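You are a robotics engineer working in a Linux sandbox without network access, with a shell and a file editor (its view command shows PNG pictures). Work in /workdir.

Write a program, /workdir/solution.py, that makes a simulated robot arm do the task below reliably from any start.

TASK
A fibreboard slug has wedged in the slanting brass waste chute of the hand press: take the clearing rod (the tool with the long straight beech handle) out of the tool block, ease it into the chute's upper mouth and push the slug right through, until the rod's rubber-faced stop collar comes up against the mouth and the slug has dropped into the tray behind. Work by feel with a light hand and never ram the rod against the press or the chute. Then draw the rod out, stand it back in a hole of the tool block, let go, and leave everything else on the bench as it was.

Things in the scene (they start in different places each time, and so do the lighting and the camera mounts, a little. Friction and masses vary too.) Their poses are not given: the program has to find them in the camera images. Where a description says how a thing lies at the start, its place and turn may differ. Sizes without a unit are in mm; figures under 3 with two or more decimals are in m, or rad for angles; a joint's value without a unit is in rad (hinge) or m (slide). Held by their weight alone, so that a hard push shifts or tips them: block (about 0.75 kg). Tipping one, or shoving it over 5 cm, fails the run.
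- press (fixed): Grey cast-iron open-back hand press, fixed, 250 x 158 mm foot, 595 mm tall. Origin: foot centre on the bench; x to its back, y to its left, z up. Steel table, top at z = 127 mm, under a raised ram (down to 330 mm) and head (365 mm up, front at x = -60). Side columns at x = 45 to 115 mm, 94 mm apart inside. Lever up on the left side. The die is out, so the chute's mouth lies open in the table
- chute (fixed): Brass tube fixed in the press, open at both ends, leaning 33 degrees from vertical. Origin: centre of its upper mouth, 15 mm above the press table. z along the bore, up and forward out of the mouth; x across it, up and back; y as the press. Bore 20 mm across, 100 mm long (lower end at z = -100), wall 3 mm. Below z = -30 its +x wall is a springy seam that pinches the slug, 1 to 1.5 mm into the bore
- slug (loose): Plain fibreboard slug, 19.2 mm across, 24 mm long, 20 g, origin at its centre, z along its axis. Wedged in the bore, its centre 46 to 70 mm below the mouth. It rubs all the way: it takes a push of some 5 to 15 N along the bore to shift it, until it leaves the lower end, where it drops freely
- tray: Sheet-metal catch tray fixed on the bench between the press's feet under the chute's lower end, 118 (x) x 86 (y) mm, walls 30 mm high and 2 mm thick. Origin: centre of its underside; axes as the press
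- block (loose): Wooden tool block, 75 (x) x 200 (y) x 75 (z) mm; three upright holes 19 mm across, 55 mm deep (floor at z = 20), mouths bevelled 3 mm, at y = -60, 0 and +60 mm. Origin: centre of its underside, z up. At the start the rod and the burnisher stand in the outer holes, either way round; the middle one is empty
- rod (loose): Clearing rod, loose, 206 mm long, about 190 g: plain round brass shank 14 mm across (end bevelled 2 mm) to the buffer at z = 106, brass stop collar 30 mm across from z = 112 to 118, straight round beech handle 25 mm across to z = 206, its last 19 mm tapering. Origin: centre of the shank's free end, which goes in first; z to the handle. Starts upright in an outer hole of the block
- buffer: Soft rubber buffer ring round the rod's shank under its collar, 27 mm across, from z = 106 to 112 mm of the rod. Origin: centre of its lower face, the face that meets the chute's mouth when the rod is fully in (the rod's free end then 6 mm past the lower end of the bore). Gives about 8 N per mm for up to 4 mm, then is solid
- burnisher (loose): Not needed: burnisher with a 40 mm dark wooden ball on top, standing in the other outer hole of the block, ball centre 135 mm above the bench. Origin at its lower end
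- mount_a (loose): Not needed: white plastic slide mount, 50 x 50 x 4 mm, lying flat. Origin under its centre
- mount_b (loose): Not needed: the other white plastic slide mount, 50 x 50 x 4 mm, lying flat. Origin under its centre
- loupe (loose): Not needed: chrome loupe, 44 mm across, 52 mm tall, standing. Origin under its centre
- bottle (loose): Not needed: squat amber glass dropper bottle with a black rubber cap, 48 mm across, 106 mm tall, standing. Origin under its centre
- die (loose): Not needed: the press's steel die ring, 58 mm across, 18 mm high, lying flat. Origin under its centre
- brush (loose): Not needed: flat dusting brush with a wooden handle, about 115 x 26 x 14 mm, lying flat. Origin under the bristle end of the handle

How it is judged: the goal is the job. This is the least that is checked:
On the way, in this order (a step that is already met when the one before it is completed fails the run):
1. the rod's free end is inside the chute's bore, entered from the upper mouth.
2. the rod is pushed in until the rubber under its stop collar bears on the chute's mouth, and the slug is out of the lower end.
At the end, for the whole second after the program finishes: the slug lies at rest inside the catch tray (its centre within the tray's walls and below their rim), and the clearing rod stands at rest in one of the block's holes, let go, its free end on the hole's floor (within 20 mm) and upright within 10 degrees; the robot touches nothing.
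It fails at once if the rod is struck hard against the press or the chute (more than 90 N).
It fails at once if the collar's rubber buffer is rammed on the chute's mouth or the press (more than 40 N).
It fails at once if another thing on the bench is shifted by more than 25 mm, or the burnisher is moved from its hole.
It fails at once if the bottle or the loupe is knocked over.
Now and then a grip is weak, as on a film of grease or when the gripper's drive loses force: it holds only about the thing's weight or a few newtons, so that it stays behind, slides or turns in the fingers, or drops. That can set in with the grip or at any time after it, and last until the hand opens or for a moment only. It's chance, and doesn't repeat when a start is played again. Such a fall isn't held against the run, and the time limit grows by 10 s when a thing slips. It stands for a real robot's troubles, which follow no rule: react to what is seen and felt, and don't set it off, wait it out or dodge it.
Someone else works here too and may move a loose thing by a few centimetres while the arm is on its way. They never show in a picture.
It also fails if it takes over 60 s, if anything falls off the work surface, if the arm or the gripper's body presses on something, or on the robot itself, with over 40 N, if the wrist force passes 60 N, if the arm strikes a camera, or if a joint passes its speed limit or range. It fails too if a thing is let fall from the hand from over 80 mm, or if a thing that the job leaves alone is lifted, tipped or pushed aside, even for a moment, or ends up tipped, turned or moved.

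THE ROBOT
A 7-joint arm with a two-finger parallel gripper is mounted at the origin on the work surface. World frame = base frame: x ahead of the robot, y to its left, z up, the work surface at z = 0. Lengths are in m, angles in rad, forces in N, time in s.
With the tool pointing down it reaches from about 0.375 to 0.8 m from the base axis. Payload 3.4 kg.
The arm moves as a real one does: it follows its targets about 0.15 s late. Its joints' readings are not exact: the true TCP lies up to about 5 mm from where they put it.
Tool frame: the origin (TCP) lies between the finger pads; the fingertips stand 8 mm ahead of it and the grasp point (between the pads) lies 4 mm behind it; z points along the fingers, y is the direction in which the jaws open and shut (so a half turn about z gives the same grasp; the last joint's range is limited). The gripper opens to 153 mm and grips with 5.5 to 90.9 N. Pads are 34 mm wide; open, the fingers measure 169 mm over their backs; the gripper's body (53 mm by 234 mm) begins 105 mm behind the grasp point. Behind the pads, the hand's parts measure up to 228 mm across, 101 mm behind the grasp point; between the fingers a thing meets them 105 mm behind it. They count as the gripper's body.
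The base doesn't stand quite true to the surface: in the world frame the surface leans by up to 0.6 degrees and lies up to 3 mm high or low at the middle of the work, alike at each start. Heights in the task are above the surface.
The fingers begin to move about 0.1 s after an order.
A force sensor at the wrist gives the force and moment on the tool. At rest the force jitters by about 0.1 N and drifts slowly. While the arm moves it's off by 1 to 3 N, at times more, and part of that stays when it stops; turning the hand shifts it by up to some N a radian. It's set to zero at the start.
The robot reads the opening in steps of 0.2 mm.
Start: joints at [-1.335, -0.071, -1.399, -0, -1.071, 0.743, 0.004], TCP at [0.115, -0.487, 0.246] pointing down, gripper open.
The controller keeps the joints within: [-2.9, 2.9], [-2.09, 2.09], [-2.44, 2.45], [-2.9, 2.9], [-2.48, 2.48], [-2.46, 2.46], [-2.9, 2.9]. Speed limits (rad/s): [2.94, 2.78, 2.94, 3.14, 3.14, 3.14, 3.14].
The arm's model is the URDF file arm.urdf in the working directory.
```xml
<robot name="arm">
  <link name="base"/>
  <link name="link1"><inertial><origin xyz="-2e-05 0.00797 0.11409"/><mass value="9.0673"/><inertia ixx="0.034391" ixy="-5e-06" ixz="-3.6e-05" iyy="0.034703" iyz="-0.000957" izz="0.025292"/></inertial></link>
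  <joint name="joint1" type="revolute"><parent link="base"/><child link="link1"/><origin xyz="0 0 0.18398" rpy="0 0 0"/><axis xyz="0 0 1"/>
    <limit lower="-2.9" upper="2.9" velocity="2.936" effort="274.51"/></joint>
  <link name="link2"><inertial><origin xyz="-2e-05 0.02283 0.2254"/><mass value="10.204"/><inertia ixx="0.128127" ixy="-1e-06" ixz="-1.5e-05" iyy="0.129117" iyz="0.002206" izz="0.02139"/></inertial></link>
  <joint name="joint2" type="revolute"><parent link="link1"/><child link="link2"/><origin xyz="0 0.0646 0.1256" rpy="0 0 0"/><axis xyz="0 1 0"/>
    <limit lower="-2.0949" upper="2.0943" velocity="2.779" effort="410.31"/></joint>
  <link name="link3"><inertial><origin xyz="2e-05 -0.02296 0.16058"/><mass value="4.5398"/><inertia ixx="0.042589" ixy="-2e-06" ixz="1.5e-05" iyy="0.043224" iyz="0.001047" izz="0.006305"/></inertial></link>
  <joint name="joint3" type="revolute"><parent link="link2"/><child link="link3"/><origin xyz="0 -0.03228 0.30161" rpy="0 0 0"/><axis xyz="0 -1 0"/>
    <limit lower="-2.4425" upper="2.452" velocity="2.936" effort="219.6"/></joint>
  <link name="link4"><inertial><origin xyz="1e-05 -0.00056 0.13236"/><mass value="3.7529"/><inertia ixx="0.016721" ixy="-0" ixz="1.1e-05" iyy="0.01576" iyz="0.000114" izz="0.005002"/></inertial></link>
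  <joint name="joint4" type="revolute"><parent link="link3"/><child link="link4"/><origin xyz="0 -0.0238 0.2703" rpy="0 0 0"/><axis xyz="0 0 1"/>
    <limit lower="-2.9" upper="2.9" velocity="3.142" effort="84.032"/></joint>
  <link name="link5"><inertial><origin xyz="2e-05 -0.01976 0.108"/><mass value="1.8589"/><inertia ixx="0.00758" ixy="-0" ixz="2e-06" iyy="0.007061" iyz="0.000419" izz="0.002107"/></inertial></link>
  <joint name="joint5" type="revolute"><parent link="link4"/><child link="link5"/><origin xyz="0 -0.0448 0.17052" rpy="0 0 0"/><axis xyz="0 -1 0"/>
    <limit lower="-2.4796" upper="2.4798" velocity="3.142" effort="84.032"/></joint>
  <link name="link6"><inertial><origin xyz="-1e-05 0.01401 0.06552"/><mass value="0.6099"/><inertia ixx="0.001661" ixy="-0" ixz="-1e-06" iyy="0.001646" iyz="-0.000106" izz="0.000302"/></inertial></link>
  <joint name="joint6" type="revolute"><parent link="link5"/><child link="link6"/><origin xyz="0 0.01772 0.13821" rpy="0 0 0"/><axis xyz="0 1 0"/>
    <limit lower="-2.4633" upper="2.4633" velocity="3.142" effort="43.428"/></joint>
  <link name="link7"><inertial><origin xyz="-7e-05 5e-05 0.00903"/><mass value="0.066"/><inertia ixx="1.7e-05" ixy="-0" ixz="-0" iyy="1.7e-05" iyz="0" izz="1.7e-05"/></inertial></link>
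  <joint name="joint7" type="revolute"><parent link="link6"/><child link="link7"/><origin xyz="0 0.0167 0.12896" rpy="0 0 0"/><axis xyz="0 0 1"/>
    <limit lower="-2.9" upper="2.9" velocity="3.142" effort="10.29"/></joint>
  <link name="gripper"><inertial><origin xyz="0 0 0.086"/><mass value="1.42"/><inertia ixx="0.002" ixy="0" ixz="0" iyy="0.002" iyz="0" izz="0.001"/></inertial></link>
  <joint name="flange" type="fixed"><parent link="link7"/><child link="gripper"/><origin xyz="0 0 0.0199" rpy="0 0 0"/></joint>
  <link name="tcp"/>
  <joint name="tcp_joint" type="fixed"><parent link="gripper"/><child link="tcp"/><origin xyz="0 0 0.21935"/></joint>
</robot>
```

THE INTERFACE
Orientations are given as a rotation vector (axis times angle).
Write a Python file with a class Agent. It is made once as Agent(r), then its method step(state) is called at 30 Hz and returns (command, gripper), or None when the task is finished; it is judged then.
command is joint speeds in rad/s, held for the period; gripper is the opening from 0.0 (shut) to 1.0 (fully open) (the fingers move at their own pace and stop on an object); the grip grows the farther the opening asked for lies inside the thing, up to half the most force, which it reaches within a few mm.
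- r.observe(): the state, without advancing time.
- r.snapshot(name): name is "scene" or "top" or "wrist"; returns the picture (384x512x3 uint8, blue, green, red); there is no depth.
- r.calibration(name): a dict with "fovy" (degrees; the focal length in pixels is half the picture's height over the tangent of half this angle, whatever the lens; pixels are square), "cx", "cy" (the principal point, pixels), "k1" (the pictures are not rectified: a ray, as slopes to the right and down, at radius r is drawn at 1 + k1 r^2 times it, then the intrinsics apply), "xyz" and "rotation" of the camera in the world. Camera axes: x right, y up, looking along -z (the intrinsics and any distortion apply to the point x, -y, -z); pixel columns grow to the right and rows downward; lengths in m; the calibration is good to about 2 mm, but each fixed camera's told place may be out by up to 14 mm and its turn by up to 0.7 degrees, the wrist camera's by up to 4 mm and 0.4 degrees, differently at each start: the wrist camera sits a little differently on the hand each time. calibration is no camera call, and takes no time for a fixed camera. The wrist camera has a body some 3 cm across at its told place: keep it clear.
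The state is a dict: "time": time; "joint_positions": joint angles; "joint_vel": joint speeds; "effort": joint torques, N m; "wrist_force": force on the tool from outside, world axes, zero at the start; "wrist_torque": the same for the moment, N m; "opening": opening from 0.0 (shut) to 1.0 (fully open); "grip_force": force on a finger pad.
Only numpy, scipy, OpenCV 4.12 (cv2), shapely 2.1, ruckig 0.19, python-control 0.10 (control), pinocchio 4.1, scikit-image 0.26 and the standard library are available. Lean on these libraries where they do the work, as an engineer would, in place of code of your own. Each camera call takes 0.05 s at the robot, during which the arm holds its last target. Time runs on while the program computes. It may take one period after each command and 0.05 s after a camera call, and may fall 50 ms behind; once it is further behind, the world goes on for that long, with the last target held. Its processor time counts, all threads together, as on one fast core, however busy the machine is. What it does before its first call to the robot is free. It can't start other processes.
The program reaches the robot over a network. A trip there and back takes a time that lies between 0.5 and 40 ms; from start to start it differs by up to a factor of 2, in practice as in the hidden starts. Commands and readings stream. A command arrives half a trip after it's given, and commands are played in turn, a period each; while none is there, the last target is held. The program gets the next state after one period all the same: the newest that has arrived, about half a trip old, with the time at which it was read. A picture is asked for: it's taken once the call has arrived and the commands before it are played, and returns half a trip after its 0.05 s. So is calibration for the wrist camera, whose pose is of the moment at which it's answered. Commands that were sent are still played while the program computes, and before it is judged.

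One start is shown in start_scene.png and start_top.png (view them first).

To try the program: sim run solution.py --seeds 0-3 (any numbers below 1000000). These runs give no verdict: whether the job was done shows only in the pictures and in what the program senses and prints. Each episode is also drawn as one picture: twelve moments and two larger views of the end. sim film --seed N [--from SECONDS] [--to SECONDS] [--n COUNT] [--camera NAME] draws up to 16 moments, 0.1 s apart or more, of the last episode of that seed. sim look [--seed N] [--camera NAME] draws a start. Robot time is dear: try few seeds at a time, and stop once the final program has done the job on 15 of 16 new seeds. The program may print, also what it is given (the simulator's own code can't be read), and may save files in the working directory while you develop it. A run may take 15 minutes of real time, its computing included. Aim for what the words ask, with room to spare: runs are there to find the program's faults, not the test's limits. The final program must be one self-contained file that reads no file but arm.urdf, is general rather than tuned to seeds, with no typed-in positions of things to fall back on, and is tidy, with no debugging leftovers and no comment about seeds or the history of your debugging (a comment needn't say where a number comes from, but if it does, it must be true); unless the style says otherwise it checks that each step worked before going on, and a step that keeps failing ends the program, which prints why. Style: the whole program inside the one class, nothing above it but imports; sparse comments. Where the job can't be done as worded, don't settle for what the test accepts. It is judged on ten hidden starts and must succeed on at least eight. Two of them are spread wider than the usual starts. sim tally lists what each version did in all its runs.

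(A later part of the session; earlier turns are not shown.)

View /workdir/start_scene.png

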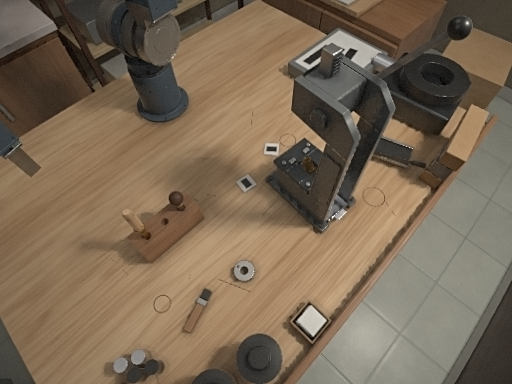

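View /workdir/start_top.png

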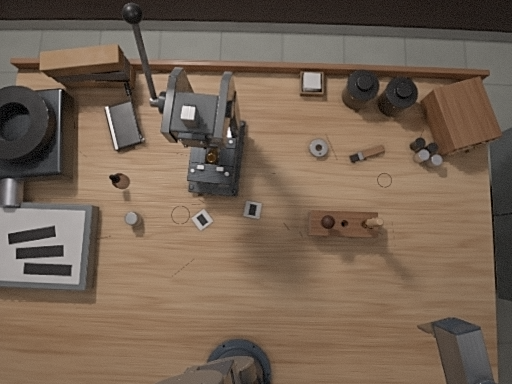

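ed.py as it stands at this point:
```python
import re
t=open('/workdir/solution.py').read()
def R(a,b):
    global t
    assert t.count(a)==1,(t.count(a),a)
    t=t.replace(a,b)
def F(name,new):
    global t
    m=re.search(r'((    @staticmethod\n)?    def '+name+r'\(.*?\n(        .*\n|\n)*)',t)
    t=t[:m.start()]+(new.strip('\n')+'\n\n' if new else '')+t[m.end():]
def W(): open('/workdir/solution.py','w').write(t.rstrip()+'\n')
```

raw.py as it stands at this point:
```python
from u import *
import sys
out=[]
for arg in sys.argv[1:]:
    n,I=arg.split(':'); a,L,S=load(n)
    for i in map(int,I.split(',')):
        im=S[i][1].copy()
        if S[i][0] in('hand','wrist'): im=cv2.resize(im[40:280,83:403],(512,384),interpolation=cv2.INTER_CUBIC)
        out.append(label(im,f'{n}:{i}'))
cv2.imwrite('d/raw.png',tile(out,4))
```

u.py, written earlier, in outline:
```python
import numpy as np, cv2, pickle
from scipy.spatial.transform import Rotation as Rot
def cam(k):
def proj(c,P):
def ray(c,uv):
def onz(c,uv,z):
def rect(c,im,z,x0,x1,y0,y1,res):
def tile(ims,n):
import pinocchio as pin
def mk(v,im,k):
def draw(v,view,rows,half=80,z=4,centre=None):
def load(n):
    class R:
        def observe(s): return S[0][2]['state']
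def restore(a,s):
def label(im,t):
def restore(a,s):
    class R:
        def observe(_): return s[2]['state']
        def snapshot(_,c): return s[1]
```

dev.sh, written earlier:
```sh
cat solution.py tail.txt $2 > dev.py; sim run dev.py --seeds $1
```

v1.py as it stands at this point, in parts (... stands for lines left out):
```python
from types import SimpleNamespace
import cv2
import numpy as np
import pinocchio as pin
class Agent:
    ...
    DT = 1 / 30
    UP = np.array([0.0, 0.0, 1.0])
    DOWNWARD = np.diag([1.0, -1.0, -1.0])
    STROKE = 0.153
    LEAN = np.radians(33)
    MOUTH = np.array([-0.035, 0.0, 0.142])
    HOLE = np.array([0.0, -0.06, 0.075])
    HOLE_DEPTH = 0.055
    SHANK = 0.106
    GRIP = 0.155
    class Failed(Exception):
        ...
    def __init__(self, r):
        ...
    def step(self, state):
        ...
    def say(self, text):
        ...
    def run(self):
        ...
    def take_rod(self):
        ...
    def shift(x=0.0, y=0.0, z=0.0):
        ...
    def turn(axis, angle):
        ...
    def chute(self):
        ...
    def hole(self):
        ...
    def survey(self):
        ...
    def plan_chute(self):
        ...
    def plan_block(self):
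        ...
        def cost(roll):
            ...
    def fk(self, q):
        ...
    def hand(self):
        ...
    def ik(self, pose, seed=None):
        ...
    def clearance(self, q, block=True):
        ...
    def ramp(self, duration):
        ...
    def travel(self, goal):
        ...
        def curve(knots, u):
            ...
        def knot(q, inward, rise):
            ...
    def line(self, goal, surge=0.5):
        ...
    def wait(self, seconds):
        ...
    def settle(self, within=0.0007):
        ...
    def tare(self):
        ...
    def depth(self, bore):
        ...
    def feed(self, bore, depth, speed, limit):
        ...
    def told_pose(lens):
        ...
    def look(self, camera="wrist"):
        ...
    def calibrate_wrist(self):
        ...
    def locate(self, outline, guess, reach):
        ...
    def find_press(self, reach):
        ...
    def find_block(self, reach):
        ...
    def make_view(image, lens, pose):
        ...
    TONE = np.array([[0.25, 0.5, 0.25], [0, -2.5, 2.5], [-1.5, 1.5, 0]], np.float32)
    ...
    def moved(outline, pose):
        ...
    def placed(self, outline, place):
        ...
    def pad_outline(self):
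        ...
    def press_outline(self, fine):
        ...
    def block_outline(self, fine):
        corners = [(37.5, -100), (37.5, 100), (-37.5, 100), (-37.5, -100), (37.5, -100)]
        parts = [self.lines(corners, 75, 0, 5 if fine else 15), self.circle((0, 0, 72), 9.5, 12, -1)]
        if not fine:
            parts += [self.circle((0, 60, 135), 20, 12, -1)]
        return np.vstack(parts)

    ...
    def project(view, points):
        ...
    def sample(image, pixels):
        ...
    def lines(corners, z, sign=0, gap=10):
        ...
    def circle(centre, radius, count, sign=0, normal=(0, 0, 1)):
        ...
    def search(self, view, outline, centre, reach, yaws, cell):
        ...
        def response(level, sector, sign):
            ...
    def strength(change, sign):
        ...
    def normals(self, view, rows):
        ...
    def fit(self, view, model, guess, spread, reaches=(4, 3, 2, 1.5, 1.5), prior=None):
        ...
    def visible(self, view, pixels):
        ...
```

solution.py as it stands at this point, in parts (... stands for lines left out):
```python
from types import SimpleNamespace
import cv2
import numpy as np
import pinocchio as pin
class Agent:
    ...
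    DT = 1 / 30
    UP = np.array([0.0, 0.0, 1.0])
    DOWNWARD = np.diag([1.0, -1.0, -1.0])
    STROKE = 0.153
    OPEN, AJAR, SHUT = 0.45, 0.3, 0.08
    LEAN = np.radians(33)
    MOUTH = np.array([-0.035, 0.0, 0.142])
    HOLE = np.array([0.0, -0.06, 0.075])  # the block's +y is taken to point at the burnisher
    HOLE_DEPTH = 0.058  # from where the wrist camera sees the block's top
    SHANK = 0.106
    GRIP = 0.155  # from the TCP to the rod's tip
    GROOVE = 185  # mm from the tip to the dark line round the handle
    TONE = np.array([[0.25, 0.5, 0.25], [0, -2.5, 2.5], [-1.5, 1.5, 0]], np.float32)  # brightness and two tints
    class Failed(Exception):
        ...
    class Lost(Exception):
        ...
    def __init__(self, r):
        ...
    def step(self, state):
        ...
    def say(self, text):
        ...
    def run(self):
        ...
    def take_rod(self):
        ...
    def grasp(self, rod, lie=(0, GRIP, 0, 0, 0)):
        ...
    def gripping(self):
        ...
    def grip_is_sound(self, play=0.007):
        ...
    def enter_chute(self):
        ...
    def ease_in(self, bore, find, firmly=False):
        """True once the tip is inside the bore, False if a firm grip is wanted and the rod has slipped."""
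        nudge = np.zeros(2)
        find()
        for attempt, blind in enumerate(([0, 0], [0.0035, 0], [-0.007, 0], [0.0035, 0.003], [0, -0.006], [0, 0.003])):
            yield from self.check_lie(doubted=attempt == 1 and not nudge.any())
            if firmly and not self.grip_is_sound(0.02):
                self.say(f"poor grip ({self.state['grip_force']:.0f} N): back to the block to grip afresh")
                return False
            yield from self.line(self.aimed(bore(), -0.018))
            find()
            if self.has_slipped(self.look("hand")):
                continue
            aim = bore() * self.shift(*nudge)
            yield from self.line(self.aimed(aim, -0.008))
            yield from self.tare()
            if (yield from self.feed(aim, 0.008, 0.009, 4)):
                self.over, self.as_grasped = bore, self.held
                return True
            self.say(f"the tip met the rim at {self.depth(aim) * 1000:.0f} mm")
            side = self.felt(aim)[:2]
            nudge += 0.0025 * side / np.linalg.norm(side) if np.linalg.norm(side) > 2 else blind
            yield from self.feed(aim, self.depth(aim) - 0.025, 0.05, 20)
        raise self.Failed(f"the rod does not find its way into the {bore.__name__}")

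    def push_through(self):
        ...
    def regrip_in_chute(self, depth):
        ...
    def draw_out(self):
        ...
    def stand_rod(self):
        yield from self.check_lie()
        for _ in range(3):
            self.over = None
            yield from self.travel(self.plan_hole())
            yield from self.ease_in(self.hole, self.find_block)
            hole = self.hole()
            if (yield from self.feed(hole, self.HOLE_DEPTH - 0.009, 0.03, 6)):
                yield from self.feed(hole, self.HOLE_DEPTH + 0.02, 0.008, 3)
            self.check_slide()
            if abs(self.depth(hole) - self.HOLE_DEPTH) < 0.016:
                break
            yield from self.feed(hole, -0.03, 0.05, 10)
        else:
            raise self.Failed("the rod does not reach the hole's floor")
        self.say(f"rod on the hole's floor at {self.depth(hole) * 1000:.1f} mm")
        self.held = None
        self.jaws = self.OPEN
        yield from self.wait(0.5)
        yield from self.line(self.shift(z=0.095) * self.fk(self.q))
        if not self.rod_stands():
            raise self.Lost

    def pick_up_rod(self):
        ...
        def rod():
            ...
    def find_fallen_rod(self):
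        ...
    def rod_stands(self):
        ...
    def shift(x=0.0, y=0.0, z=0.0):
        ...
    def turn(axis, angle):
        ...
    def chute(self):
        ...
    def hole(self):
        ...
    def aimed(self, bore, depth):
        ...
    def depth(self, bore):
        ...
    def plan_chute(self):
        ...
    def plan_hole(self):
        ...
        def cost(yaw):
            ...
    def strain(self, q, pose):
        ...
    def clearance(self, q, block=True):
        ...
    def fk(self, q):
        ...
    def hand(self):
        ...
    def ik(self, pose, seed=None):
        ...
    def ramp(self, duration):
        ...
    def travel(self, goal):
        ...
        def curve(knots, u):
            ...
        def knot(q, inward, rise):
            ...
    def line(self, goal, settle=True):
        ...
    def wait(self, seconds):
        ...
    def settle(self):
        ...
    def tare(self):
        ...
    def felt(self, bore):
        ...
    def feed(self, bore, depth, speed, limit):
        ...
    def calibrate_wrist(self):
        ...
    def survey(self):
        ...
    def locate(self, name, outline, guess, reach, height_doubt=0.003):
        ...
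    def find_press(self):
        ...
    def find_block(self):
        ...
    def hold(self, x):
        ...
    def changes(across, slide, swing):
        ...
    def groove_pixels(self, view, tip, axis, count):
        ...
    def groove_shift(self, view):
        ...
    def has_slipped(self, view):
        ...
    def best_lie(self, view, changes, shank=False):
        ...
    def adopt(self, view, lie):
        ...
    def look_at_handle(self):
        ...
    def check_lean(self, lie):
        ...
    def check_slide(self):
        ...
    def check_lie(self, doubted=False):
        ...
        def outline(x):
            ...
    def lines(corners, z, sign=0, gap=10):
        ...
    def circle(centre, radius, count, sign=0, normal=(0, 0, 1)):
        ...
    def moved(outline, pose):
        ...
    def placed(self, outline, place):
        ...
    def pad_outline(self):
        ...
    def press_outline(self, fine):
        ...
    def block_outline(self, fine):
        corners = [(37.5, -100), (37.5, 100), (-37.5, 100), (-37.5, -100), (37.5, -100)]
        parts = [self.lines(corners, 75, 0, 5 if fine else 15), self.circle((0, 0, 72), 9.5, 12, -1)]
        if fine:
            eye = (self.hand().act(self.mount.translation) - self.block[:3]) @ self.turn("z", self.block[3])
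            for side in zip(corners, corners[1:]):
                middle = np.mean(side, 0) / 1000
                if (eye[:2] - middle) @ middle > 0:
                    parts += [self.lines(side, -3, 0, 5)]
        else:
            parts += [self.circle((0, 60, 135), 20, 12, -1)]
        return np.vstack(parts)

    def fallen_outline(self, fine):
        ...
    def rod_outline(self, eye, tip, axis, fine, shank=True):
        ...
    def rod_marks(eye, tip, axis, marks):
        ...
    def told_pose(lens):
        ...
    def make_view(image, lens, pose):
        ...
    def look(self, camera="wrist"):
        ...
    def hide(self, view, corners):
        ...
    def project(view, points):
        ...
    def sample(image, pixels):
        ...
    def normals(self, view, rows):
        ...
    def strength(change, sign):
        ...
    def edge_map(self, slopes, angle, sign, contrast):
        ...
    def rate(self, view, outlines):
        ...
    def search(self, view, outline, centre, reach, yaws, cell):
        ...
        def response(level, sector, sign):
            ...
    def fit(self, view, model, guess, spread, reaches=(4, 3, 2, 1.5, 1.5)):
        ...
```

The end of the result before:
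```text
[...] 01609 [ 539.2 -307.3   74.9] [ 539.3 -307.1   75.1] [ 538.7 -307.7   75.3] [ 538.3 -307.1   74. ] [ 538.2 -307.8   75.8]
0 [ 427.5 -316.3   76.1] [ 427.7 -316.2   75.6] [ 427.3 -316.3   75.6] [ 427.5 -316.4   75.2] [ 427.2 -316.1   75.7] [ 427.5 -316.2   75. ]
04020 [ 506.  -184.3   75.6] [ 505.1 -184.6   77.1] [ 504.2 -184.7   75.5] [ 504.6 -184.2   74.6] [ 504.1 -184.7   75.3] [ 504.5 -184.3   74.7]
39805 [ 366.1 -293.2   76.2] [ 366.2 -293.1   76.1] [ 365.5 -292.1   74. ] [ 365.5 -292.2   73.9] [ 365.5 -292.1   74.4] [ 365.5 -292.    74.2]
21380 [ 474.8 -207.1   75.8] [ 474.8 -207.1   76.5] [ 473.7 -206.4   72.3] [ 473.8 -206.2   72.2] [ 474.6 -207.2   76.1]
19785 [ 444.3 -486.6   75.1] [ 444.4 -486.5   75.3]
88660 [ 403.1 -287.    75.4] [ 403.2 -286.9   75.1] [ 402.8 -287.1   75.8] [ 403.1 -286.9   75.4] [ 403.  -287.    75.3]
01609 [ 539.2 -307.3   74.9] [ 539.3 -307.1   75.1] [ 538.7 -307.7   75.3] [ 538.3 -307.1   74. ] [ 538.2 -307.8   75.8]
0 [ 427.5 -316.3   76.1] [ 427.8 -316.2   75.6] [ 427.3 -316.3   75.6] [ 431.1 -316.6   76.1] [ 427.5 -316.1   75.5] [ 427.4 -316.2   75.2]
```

```bash
cd /workdir; python - <<'E'
from ed import *
import ed
i=ed.t.index("        if fine:\n            eye ="); j=ed.t.index("        else:\n            parts += [self.circle((0, 60")
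ed.t=ed.t[:i]+"        if not fine:\n"+ed.t[j+len("        else:\n"):]
W()
E
sed -i "s/        x = super().locate(\*a); s.say/        x = super().locate(*a); a[0] == 'fallen rod' and s.say/" tail.txt; sh dev.sh 6-11 inj2.txt
```

```text
seed 6: ran (14.67 s, 0.41 s of it while the program computed)
  peaks (forces smoothed over 0.04 s; joint_speed as a share of its limit): {'wrist_N': 4.92, 'joint_speed': 0.74}
  printed:
    log 21380
       search [ 0.641  0.048  0.    -0.07 ] 0.46
       search [ 0.458 -0.15   0.     0.209] 0.56
      5.8 s     adopt 5 [-1.0, 155.0, -0.4, 0.0, 0.0] r0.33 g-0.5
       INJECT K 8.6
       WEAK True 8.7 0.0
      9.4 s  the rod has left the hand
       WEAK False 9.4 0.0
       search [0.444 0.129 0.    2.932] 0.45
     13.1 s  stopped: no clear way for the arm
seed 7: ran (47.14 s, 0.43 s of it while the program computed)
  peaks (forces smoothed over 0.04 s; joint_speed as a share of its limit): {'wrist_N': 19.76, 'joint_speed': 0.75}
  printed:
    log 28724
       search [ 0.656  0.099  0.    -0.14 ] 0.51
       search [ 0.518 -0.378  0.     0.07 ] 0.58
      5.6 s     adopt 5 [-1.0, 155.0, -0.4, 0.0, 0.0] r0.35 g-0.5
       INJECT B 16.1
       WEAK True 16.2 2.3
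     17.9 s     adopt 11 [-11.0, 126.0, -6.5, 0.0, 0.0] r0.35 g-1.5
     17.9 s  poor grip (3 N): gripping afresh
       WEAK False 17.9 2.6
     19.9 s     adopt 12 [-4.0, 155.0, -1.5, 0.0, 0.0] r0.33 g-0.6
     26.2 s  collar on the mouth at 101.3 mm with 20 N
     26.2 s     adopt 15 [-2.5, 160.7, -0.9, 0.0, 0.0] r0.35 g-0.5
     37.6 s  rod on the hole's floor at 59.1 mm
       stands 0.35
     39.5 s  done
seed 8: ran (43.09 s, 0.38 s of it while the program computed)
  peaks (forces smoothed over 0.04 s; joint_speed as a share of its limit): {'wrist_N': 20.49, 'joint_speed': 0.72}
  printed:
    log 39805
       search [0.707 0.024 0.    0.14 ] 0.56
       search [ 0.362 -0.357  0.     3.072] 0.61
      4.9 s     adopt 5 [1.5, 155.0, 0.6, 0.0, 0.0] r0.39 g-1.0
     18.4 s  collar on the mouth at 107.1 mm with 13 N
       INJECT G 18.8
       WEAK True 18.9 2.3
     20.8 s     adopt 14 [-2.5, 159.0, -1.9, 0.0, 0.0] r0.34 g-1.4
     20.8 s  poor grip (0 N): gripping afresh
       WEAK False 20.9 0.2
     22.3 s     adopt 15 [-2.0, 155.0, -0.7, 0.0, 0.0] r0.28 g-1.0
     24.7 s  collar on the mouth at 101.1 mm with 20 N
     24.7 s     adopt 17 [-1.0, 160.9, -0.4, 0.0, 0.0] r0.33 g0.4
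     34.7 s  rod on the hole's floor at 56.8 mm
       stands 0.42
     36.6 s  done
seed 9: ran (32.18 s, 0.56 s of it while the program computed)
  peaks (forces smoothed over 0.04 s; joint_speed as a share of its limit): {'wrist_N': 16.59, 'joint_speed': 0.71}
  printed:
    log 04020
       search [0.71  0.069 0.    0.14 ] 0.57
       search [ 0.533 -0.234  0.     3.351] 0.57
      5.2 s     adopt 5 [1.5, 155.0, 0.6, 0.0, 0.0] r0.44 g0.0
       INJECT D 7.9
       WEAK True 8.1 2.3
       WEAK False 8.7 45.2
     10.5 s     adopt 10 [1.4, 199.8, 32.5, 0.4, 0.1] r0.51 g0.0
     10.9 s  poor grip (45 N): back to the block to grip afresh
     30.8 s  stopped: the rod does not reach the hole's floor
seed 10: ran (42.7 s, 0.66 s of it while the program computed)
  peaks (forces smoothed over 0.04 s; joint_speed as a share of its limit): {'wrist_N': 14.6, 'joint_speed': 0.74}
  printed:
    log 01609
       search [ 0.632  0.114  0.    -0.209] 0.44
       search [ 0.518 -0.246  0.     0.349] 0.51
      5.5 s     adopt 5 [-0.5, 155.0, -0.2, 0.0, 0.0] r0.32 g0.4
     20.1 s  collar on the mouth at 108.1 mm with 15 N
       INJECT H 22.2
       WEAK True 22.4 12.1
     26.6 s     adopt 18 [-0.7, 157.0, -1.0, 0.6, -0.1] r0.47 g0.0
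     33.3 s  rod on the hole's floor at 56.6 mm
       WEAK False 33.4 3.4
       stands 0.39
     35.2 s  done
seed 11: ran (14.58 s, 0.41 s of it while the program computed)
  peaks (forces smoothed over 0.04 s; joint_speed as a share of its limit): {'wrist_N': 4.63, 'joint_speed': 0.75}
  printed:
    log 19785
       search [ 0.674 -0.03   0.    -0.279] 0.48
       search [ 0.419 -0.426  0.     0.209] 0.6
      5.6 s     adopt 5 [-1.0, 155.0, -0.4, 0.0, 0.0] r0.39 g0.1
       INJECT K 8.5
       WEAK True 8.6 0.0
      9.3 s  the rod has left the hand
       WEAK False 9.3 0.0
       search [0.387 0.087 0.    2.025] 0.55
     13.0 s  stopped: no clear way for the arm
seed 6 drawn, picture: /workdir/pics/film_38_6.png
seed 7 drawn, picture: /workdir/pics/film_38_7.png
seed 8 drawn, picture: /workdir/pics/film_38_8.png
seed 9 drawn, picture: /workdir/pics/film_38_9.png
seed 10 drawn, picture: /workdir/pics/film_38_10.png
seed 11 drawn, picture: /workdir/pics/film_38_11.png
6 run
```

```bash
cd /workdir; python raw.py 28724:-4,-2 39805:-4,-2 01609:-4,-2 04020:10,15,16 19785:-1 21380:-1; python -c "
from u import *
a,L,S=load('04020')
for l in L[::6]:
    if 15<l['state']['time']<21 and l['zero'] is not None:
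      restore(a,(0,0,l,0)); B=a.hole(); print(round(l['state']['time'],1),1e3*B.actInv(a.hand()*a.held).translation.round(4),a.felt(B).round(1))
for n in ('19785','21380'):
  a,L,S=load(n); restore(a,S[-2]); print(a.q, a.press,a.block)
"; grep -n "def travel" -A32 solution.py
```

View /workdir/d/raw.png

```text
15.2 [-0.1 -0.2 -3.3] [-0.3 -0.1 -0.3]
15.4 [-0.1 -0.2 -1.6] [-0.6 -0.1  0. ]
15.6 [-0.1 -0.2  0.3] [-0.4 -0.2 -0.5]
15.8 [-0.1 -0.2  2.1] [-0.1 -0.1 -0.4]
16.0 [-0.1 -0.2  3.9] [-0.1 -0.3 -0.2]
16.2 [-0.1 -0.2  5.7] [-0.4 -0.4 -0.1]
16.4 [-0.1 -0.2  7.5] [ 0.1 -0.4 -0.3]
16.6 [0.1 0.2 9.7] [-0.2  0.  -0.1]
16.9 [ 2.6  0.4 14.5] [ -1.5  -0.9 -15.7]
17.1 [ 0.5 -0.4 13.7] [-0.7 -0.   0.5]
17.2 [-0.3 -0.8  6.2] [-0.3 -0.7  0.2]
17.4 [-0.2 -0.  -4.7] [-0.5 -0.  -0.9]
17.6 [ -0.4  -0.1 -14.2] [-0.4  0.3 -0.2]
17.9 [ -0.2  -0.1 -24.3] [-0.  -0.   0.6]
18.1 [ -0.5  -0.7 -31.2] [0.5 0.7 0.4]
18.2 [ -6.9  -6.7 -56.3] [-0.2 -0.2 -0.9]
18.4 [ -8.5  -3.6 -93.6] [-1.5  0.7 -3.3]
18.6 [ -4.   -2.2 -71. ] [-1.2  1.6 -1. ]
18.9 [ -2.9  -5.4 -45.1] [-0.3 -0.9  1.4]
19.1 [  0.3  -0.2 -50.3] [-0.3  0.1 -0.9]
19.4 [  0.2  -0.1 -50.5] [-0.2 -0.1 -0.2]
19.6 [  0.5   0.5 -48.1] [-0.7  0.1 -0.8]
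19.8 [  0.2  -0.1 -32.8] [ 0.  -0.3 -1.4]
19.9 [ -1.2  -2.  -17.7] [-0.8 -0.2  0.7]
20.1 [ -0.3  -0.1 -17.7] [-0.1 -0.3 -0.1]
20.5 [ -0.2   0.3 -18.2] [-0.2 -0.3 -0.1]
20.7 [  0.3   1.2 -14.8] [ 0.4  0.1 -1. ]
20.9 [-1.  -1.3 -6.7] [-0.3 -0.5  0.3]
[-1.3353 -0.0705 -1.3995  0.     -1.0712  0.7428 -2.5366] [ 0.674  -0.03    0.     -0.2793] [ 0.4309 -0.4281  0.0005  0.2281]
[-1.3353 -0.0705 -1.3995  0.0001 -1.0713  0.7428 -2.6608] [ 0.641   0.048   0.     -0.0698] [ 0.461  -0.1486  0.0016  0.2309]
407:    def travel(self, goal):
408-        """Arch over to the goal in joint space, drawn in towards the base as far as clearance demands."""
409-        def curve(knots, u):
410-            return np.stack([(1 - u) ** 3, 3 * u * (1 - u) ** 2, 3 * u ** 2 * (1 - u), u ** 3], 1) @ knots
411-
412-        def knot(q, inward, rise):
413-            pose = self.fk(q)
414-            radius = np.hypot(*pose.translation[:2])
415-            scale = np.clip(radius - inward, min(radius, 0.36), 0.62) / radius
416-            return self.ik(pin.SE3(pose.rotation, pose.translation * [scale, scale, 1] + rise * self.UP), q)
417-
418-        start, best = self.q, (-np.inf, None)
419-        wanted = min(0.04, self.clearance(start) - 0.003, self.clearance(goal) - 0.003)
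420-        for share, inward, rise in ((0.25, 0.02, 0.07), (0.15, 0.07, 0.1), (0.05, 0.14, 0.12), (0, 0.25, 0.14)):
421-            knots = np.array([start, knot(start + share * (goal - start), inward, rise),
422-                              knot(goal + share * (start - goal), inward, rise), goal])
423-            knots[:, 6] = np.clip(knots[:, 6], -2.88, 2.88)
424-            gap = min(self.clearance(q) for q in curve(knots, np.linspace(0.04, 0.96, 16)))
425-            if gap > best[0]:
426-                best = (gap, knots)
427-            if gap >= wanted:
428-                break
429-        if best[0] < min(wanted, 0.005):
430-            raise self.Failed("no clear way for the arm")
431-        path = curve(best[1], self.ramp(1.0))
432-        speed = abs(np.diff(path, axis=0)).max(0) / self.DT / (0.75 * self.model.velocityLimit)
433-        surge = abs(np.diff(path, 2, axis=0)).max(0) / self.DT ** 2 / [3, 3, 3, 5, 5, 5, 8]
434-        yield from curve(best[1], self.ramp(max(speed.max(), np.sqrt(surge.max()))))
435-        yield from self.settle()
436-
437-    def line(self, goal, settle=True):
438-        start = self.fk(self.q)
439-        move, spin = goal.translation - start.translation, pin.log3(goal.rotation @ start.rotation.T)
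```

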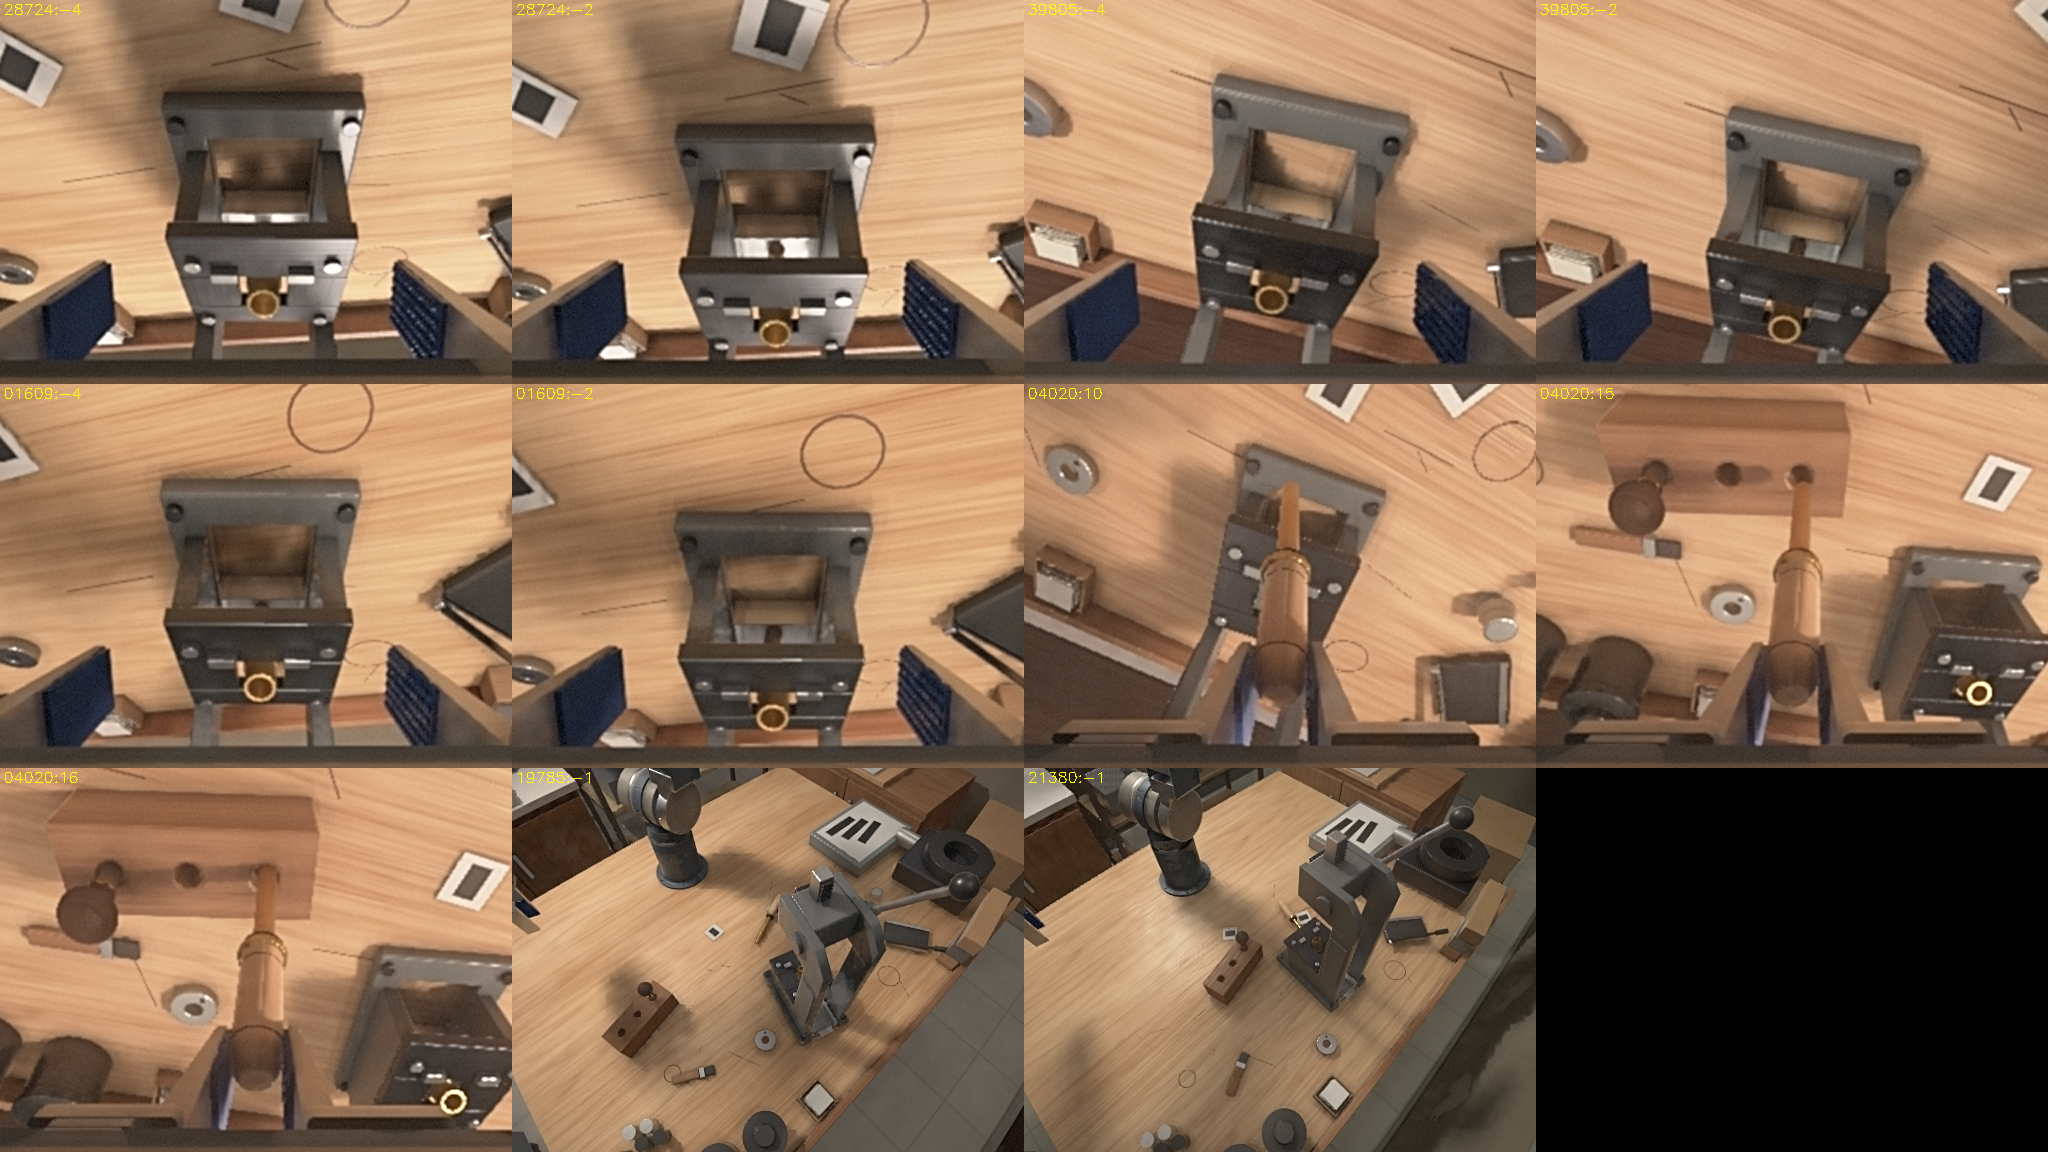

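```bash
cd /workdir; python - <<'E'
from ed import *
R("((0.25, 0.02, 0.07), (0.15, 0.07, 0.1), (0.05, 0.14, 0.12), (0, 0.25, 0.14)):","((0.25, 0.02, 0.07), (0.15, 0.07, 0.1), (0.05, 0.14, 0.12), (0, 0.25, 0.14),\n                                    (0.1, 0.1, 0.3), (0, 0.4, 0.2)):")
R("min(radius, 0.36), 0.62)","min(radius, 0.42 - 0.3 * inward), 0.62)")
R("nudge = np.zeros(2)","nudge = np.zeros(3)")
R('''            aim = bore() * self.shift(*nudge)
            yield from self.line(self.aimed(aim, -0.008))
''','''            self.aim = aim = bore() * self.shift(*nudge)
            yield from self.line(self.aimed(aim, -margin))
''')
R("            yield from self.line(self.aimed(bore(), -0.018))","""            margin = 0.008 if np.linalg.norm(self.held.translation - self.GRIP * self.UP) < 0.02 else 0.018
            yield from self.line(self.aimed(bore(), -margin - 0.01))""")
R("self.feed(aim, 0.008, 0.009, 4)","self.feed(aim, margin, 0.009, 4)")
R('''            self.say(f"the tip met the rim at {self.depth(aim) * 1000:.0f} mm")
            side = self.felt(aim)[:2]
            nudge += 0.0025 * side / np.linalg.norm(side) if np.linalg.norm(side) > 2 else blind
            yield from self.feed(aim, self.depth(aim) - 0.025, 0.05, 20)
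''','''            depth, side = self.depth(aim), self.felt(aim)[:2]
            self.say(f"the tip met the rim at {depth * 1000:.0f} mm")
            if abs(depth - 0.002) > 0.005:
                # The tip is nearer or farther along the camera's line of sight than it seemed.
                sight = -self.held.actInv(self.mount.translation)
                nudge += sight / sight[2] * (depth - 0.002)
            else:
                nudge[:2] += 0.0025 * side / np.linalg.norm(side) if np.linalg.norm(side) > 2 else blind
            yield from self.feed(aim, depth - 0.025, 0.05, 20)
''')
R("            hole = self.hole()\n","            hole = self.aim\n")
W()
E
cat > a14.py <<'E'
from u import *
import solution
a,L,S=load('19785'); restore(a,S[3]); rng=np.random.default_rng(1); home=S[0][2]['q']
a.settle=lambda:iter(())
def go(q):
    P=np.array(list(a.travel(q))); a.q=q; return P
res=[]
for k in range(250):
    a.press=np.array([rng.uniform(.57,.78),rng.uniform(-.14,.22),0,rng.uniform(-.45,.45)])
    a.block=np.array([rng.uniform(.33,.6),rng.uniform(-.48,-.12),0,rng.uniform(-.6,.6)+np.pi*rng.integers(2)])
    if np.linalg.norm(a.press[:2]-a.block[:2])<.255: continue
    try:
        st='chute'; a.q=home; a.held=None; a.over=a.hole; a.at_chute=a.plan_chute(); st='1'; q=a.plan_hole(); P1=go(q)
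        d=a.ik(a.aimed(a.hole(),.058),q); g0=min(a.clearance(d,False),a.clearance(q,False))
        a.held=a.shift(z=.155); a.q=a.ik(a.aimed(a.hole(),-.032),q); st='2'; P2=go(a.at_chute)
        qi=a.ik(a.aimed(a.chute(),.108),a.q); gi=a.clearance(qi); a.q=a.ik(a.aimed(a.chute(),-.035),a.q); st='3'; P3=go(a.plan_hole())
        P=np.vstack([P1,P2,P3,qi,d]); lim=(a.model.upperPositionLimit-abs(P)).min(0)
        gs=min(a.clearance(x,False) for x in np.vstack([P2,P3])[::3])
        res.append([g0,gs,*lim,(len(P1)+len(P2)+len(P3))/30,abs(a.chute_roll),(P[:,5]-P[:,4]).min()])
        if g0<.03 or lim.min()<.05 or gs<.005: print('tight',a.press,a.block,np.array(res[-1]))
    except a.Failed as e: print(st,e,a.press,a.block)
res=np.array(res); print(len(res)); print(np.percentile(res,[0,5,50,95,100],axis=0))
E
python a14.py
sed -i "s/^PLAN = .*/PLAN = {'21380': 'K', '04020': 'D', '19785': 'K'}/" inj.txt; sh dev.sh 6,9,11 inj.txt
```

```text
2 no clear way for the arm [ 0.5797 -0.0771  0.     -0.2774] [ 0.475  -0.3176  0.      0.5488]
2 no clear way for the arm [ 0.581  -0.0639  0.     -0.326 ] [ 0.5956 -0.479   0.     -0.161 ]
2 no clear way for the arm [ 0.5947 -0.0547  0.     -0.3978] [ 0.5925 -0.3949  0.     -0.1354]
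213
[[ 0.0482  0.0075  1.5647  1.0044  0.2953  2.264   1.3815  0.8976  0.1406  3.2333  0.      0.9976]
 [ 0.0746  0.0135  1.5647  1.1596  0.386   2.3005  1.382   1.2629  0.1495  3.5333  0.      1.0031]
 [ 0.2395  0.0137  1.5648  1.4719  0.6771  2.5617  1.3857  1.534   0.26    5.7333  0.      1.0771]
 [ 0.4468  0.0143  1.5648  1.8078  0.9043  2.8748  1.3925  1.5807  0.8261  7.68    0.3491  1.2622]
 [ 0.5618  0.0148  1.5649  1.9579  1.0012  2.8986  1.3971  1.5814  1.0677 10.0667  0.4189  1.355 ]]
seed 6: ran (14.66 s, 0.39 s of it while the program computed)
  peaks (forces smoothed over 0.04 s; joint_speed as a share of its limit): {'wrist_N': 4.87, 'joint_speed': 0.74}
  printed:
    log 21380
       search [ 0.641  0.048  0.    -0.07 ] 0.46
       search [ 0.458 -0.15   0.     0.209] 0.56
      5.8 s     adopt 5 [-1.5, 155.0, -0.6, 0.0, 0.0] r0.34 g0.4
       INJECT K 8.6
       WEAK True 8.7 0.0
      9.4 s  the rod has left the hand
       WEAK False 9.4 0.0
       search [0.453 0.132 0.    2.862] 0.44
     13.1 s  stopped: no clear way for the arm
seed 9: ran (60.58 s, 0.63 s of it while the program computed)
  peaks (forces smoothed over 0.04 s; joint_speed as a share of its limit): {'wrist_N': 14.35, 'joint_speed': 0.71}
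  printed:
    log 04020
       search [0.71  0.069 0.    0.14 ] 0.57
       search [ 0.533 -0.234  0.     3.351] 0.57
      5.2 s     adopt 5 [1.5, 155.0, 0.6, 0.0, 0.0] r0.44 g0.0
       INJECT D 7.9
       WEAK True 8.1 2.3
       WEAK False 8.7 45.2
     10.5 s     adopt 10 [1.4, 199.8, 32.5, 0.4, 0.1] r0.51 g0.0
     10.9 s  poor grip (45 N): back to the block to grip afresh
     18.3 s  the tip met the rim at 14 mm
     27.4 s  rod on the hole's floor at 56.8 mm
       stands 0.31
     33.6 s     adopt 23 [-1.0, 155.0, -0.4, 0.0, 0.0] r0.37 g-0.2
     47.0 s  collar on the mouth at 107.9 mm with 15 N
     57.3 s  rod on the hole's floor at 58.0 mm
       stands 0.42
     59.2 s  done
seed 11: stopped at 15.53 s: the arm or the gripper's body pressed on something with over 40 N (arm wrist2 on table_c0) (15.53 s, 0.38 s of it while the program computed)
  peaks (forces smoothed over 0.04 s; joint_speed as a share of its limit): {'wrist_N': 15.22, 'joint_speed': 0.76}
  printed:
    log 19785
       search [ 0.674 -0.03   0.    -0.279] 0.48
       search [ 0.419 -0.426  0.     0.209] 0.6
      5.6 s     adopt 5 [-1.0, 155.0, -0.4, 0.0, 0.0] r0.35 g-0.1
       INJECT K 8.5
       WEAK True 8.6 0.0
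      9.3 s  the rod has left the hand
       WEAK False 9.4 0.0
       search [ 0.297 -0.063  0.     1.815] 0.62
seed 6 drawn, picture: /workdir/pics/film_41_6.png
seed 9 drawn, picture: /workdir/pics/film_41_9.png
seed 11 drawn, picture: /workdir/pics/film_41_11.png
3 run
```

```bash
cd /workdir; cat > a15.py <<'E'
from u import *
import sys
a,L,S=load('19785'); restore(a,S[3]); home=S[0][2]['q']; a.home=home
a.settle=lambda:iter(())
ik=a.ik
def case(pl,v=True):
    a.held=None; a.over=None; a.q=np.r_[home[:6],-2.55]; a.find_fallen_rod=lambda:np.array(pl); a.locate=lambda *x:np.array(pl); a.at_chute=a.plan_chute()
    def grasp(rod,lie):
        yield from a.line(rod*a.hold(lie).inverse()); a.held=a.hold(lie)
    a.grasp=grasp; P=[]
    try:
        for q in a.pick_up_rod(): a.q=q; P.append(q)
        for q in a.travel(a.plan_hole()): a.q=q; P.append(q)
    except a.Failed as e: return str(e)[:20]+str(a.held is None)
    P=np.array(P); z=[]
    for q in P: a.fk(q); z.append(min(a.data.oMi[i].translation[2] for i in range(3,8)))
    bad=min(z)<.1 or (abs(P)>a.model.upperPositionLimit).any() or abs(np.diff(P,axis=0)).max()>.09
    return 'BAD' if bad else 'ok'
if len(sys.argv)<2:
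  tr=a.travel
  def t(g): print('goal',g,a.clearance(g)); return tr(g)
  a.travel=t
print(case([.297,-.063,0,1.815]),case([.387,.087,0,2.025]))
if len(sys.argv)>1:
  import collections; rng=np.random.default_rng(0); print(collections.Counter(case([rng.uniform(.3,.47),rng.uniform(-.2,.15),0,rng.uniform(0,6.28)]) for _ in range(100)))
a.press=np.array([.641,.048,0,-.07]); a.block=np.array([.461,-.1486,0,.23]); print(case([.453,.132,0,2.86]))
a.press=np.array([.581,-.0639,0,-.326]); a.block=np.array([.5956,-.479,0,-.161]); a.q=home; a.held=a.shift(z=.155); a.at_chute=a.plan_chute(); a.q=a.plan_hole(); print(a.q,a.at_chute,a.clearance(a.at_chute))
E
python a15.py
```

```text
goal [-1.3353 -0.0705 -1.3995  0.     -1.0712  0.7428 -2.55  ] 0.22723186879460855
goal [ 1.1043  1.3675 -1.5909 -0.8383 -1.0891  1.3287 -0.1805] 0.17689033464456885
goal [-0.5847 -0.4205 -1.8827 -0.3882 -1.0959 -0.1104 -2.5805] 0.04300014147693598
goal [-1.3353 -0.0705 -1.3995  0.     -1.0712  0.7428 -2.55  ] 0.22723186879460855
goal [ 1.2145  1.4331 -1.3576 -1.1227 -1.0764  1.4132 -0.4231] 0.15959325547485853
goal [-0.5847 -0.4205 -1.8827 -0.3882 -1.0959 -0.1104 -2.5805] 0.04300014147693598
no clear way for theFalse no clear way for theFalse
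goal [-1.3353 -0.0705 -1.3995  0.     -1.0712  0.7428 -2.55  ] 0.3641754264592276
goal [ 1.4046  1.397  -1.8303 -1.3826 -1.0951  1.1783  0.1117] 0.08499631948855574
no clear way for theTrue
[-0.7406  0.973  -0.2103 -0.     -0.3705  1.5877 -2.3114] [ 0.3915 -0.9662 -2.0078 -0.3672 -1.0973  0.5428 -2.5364] 0.04290029329264684
```

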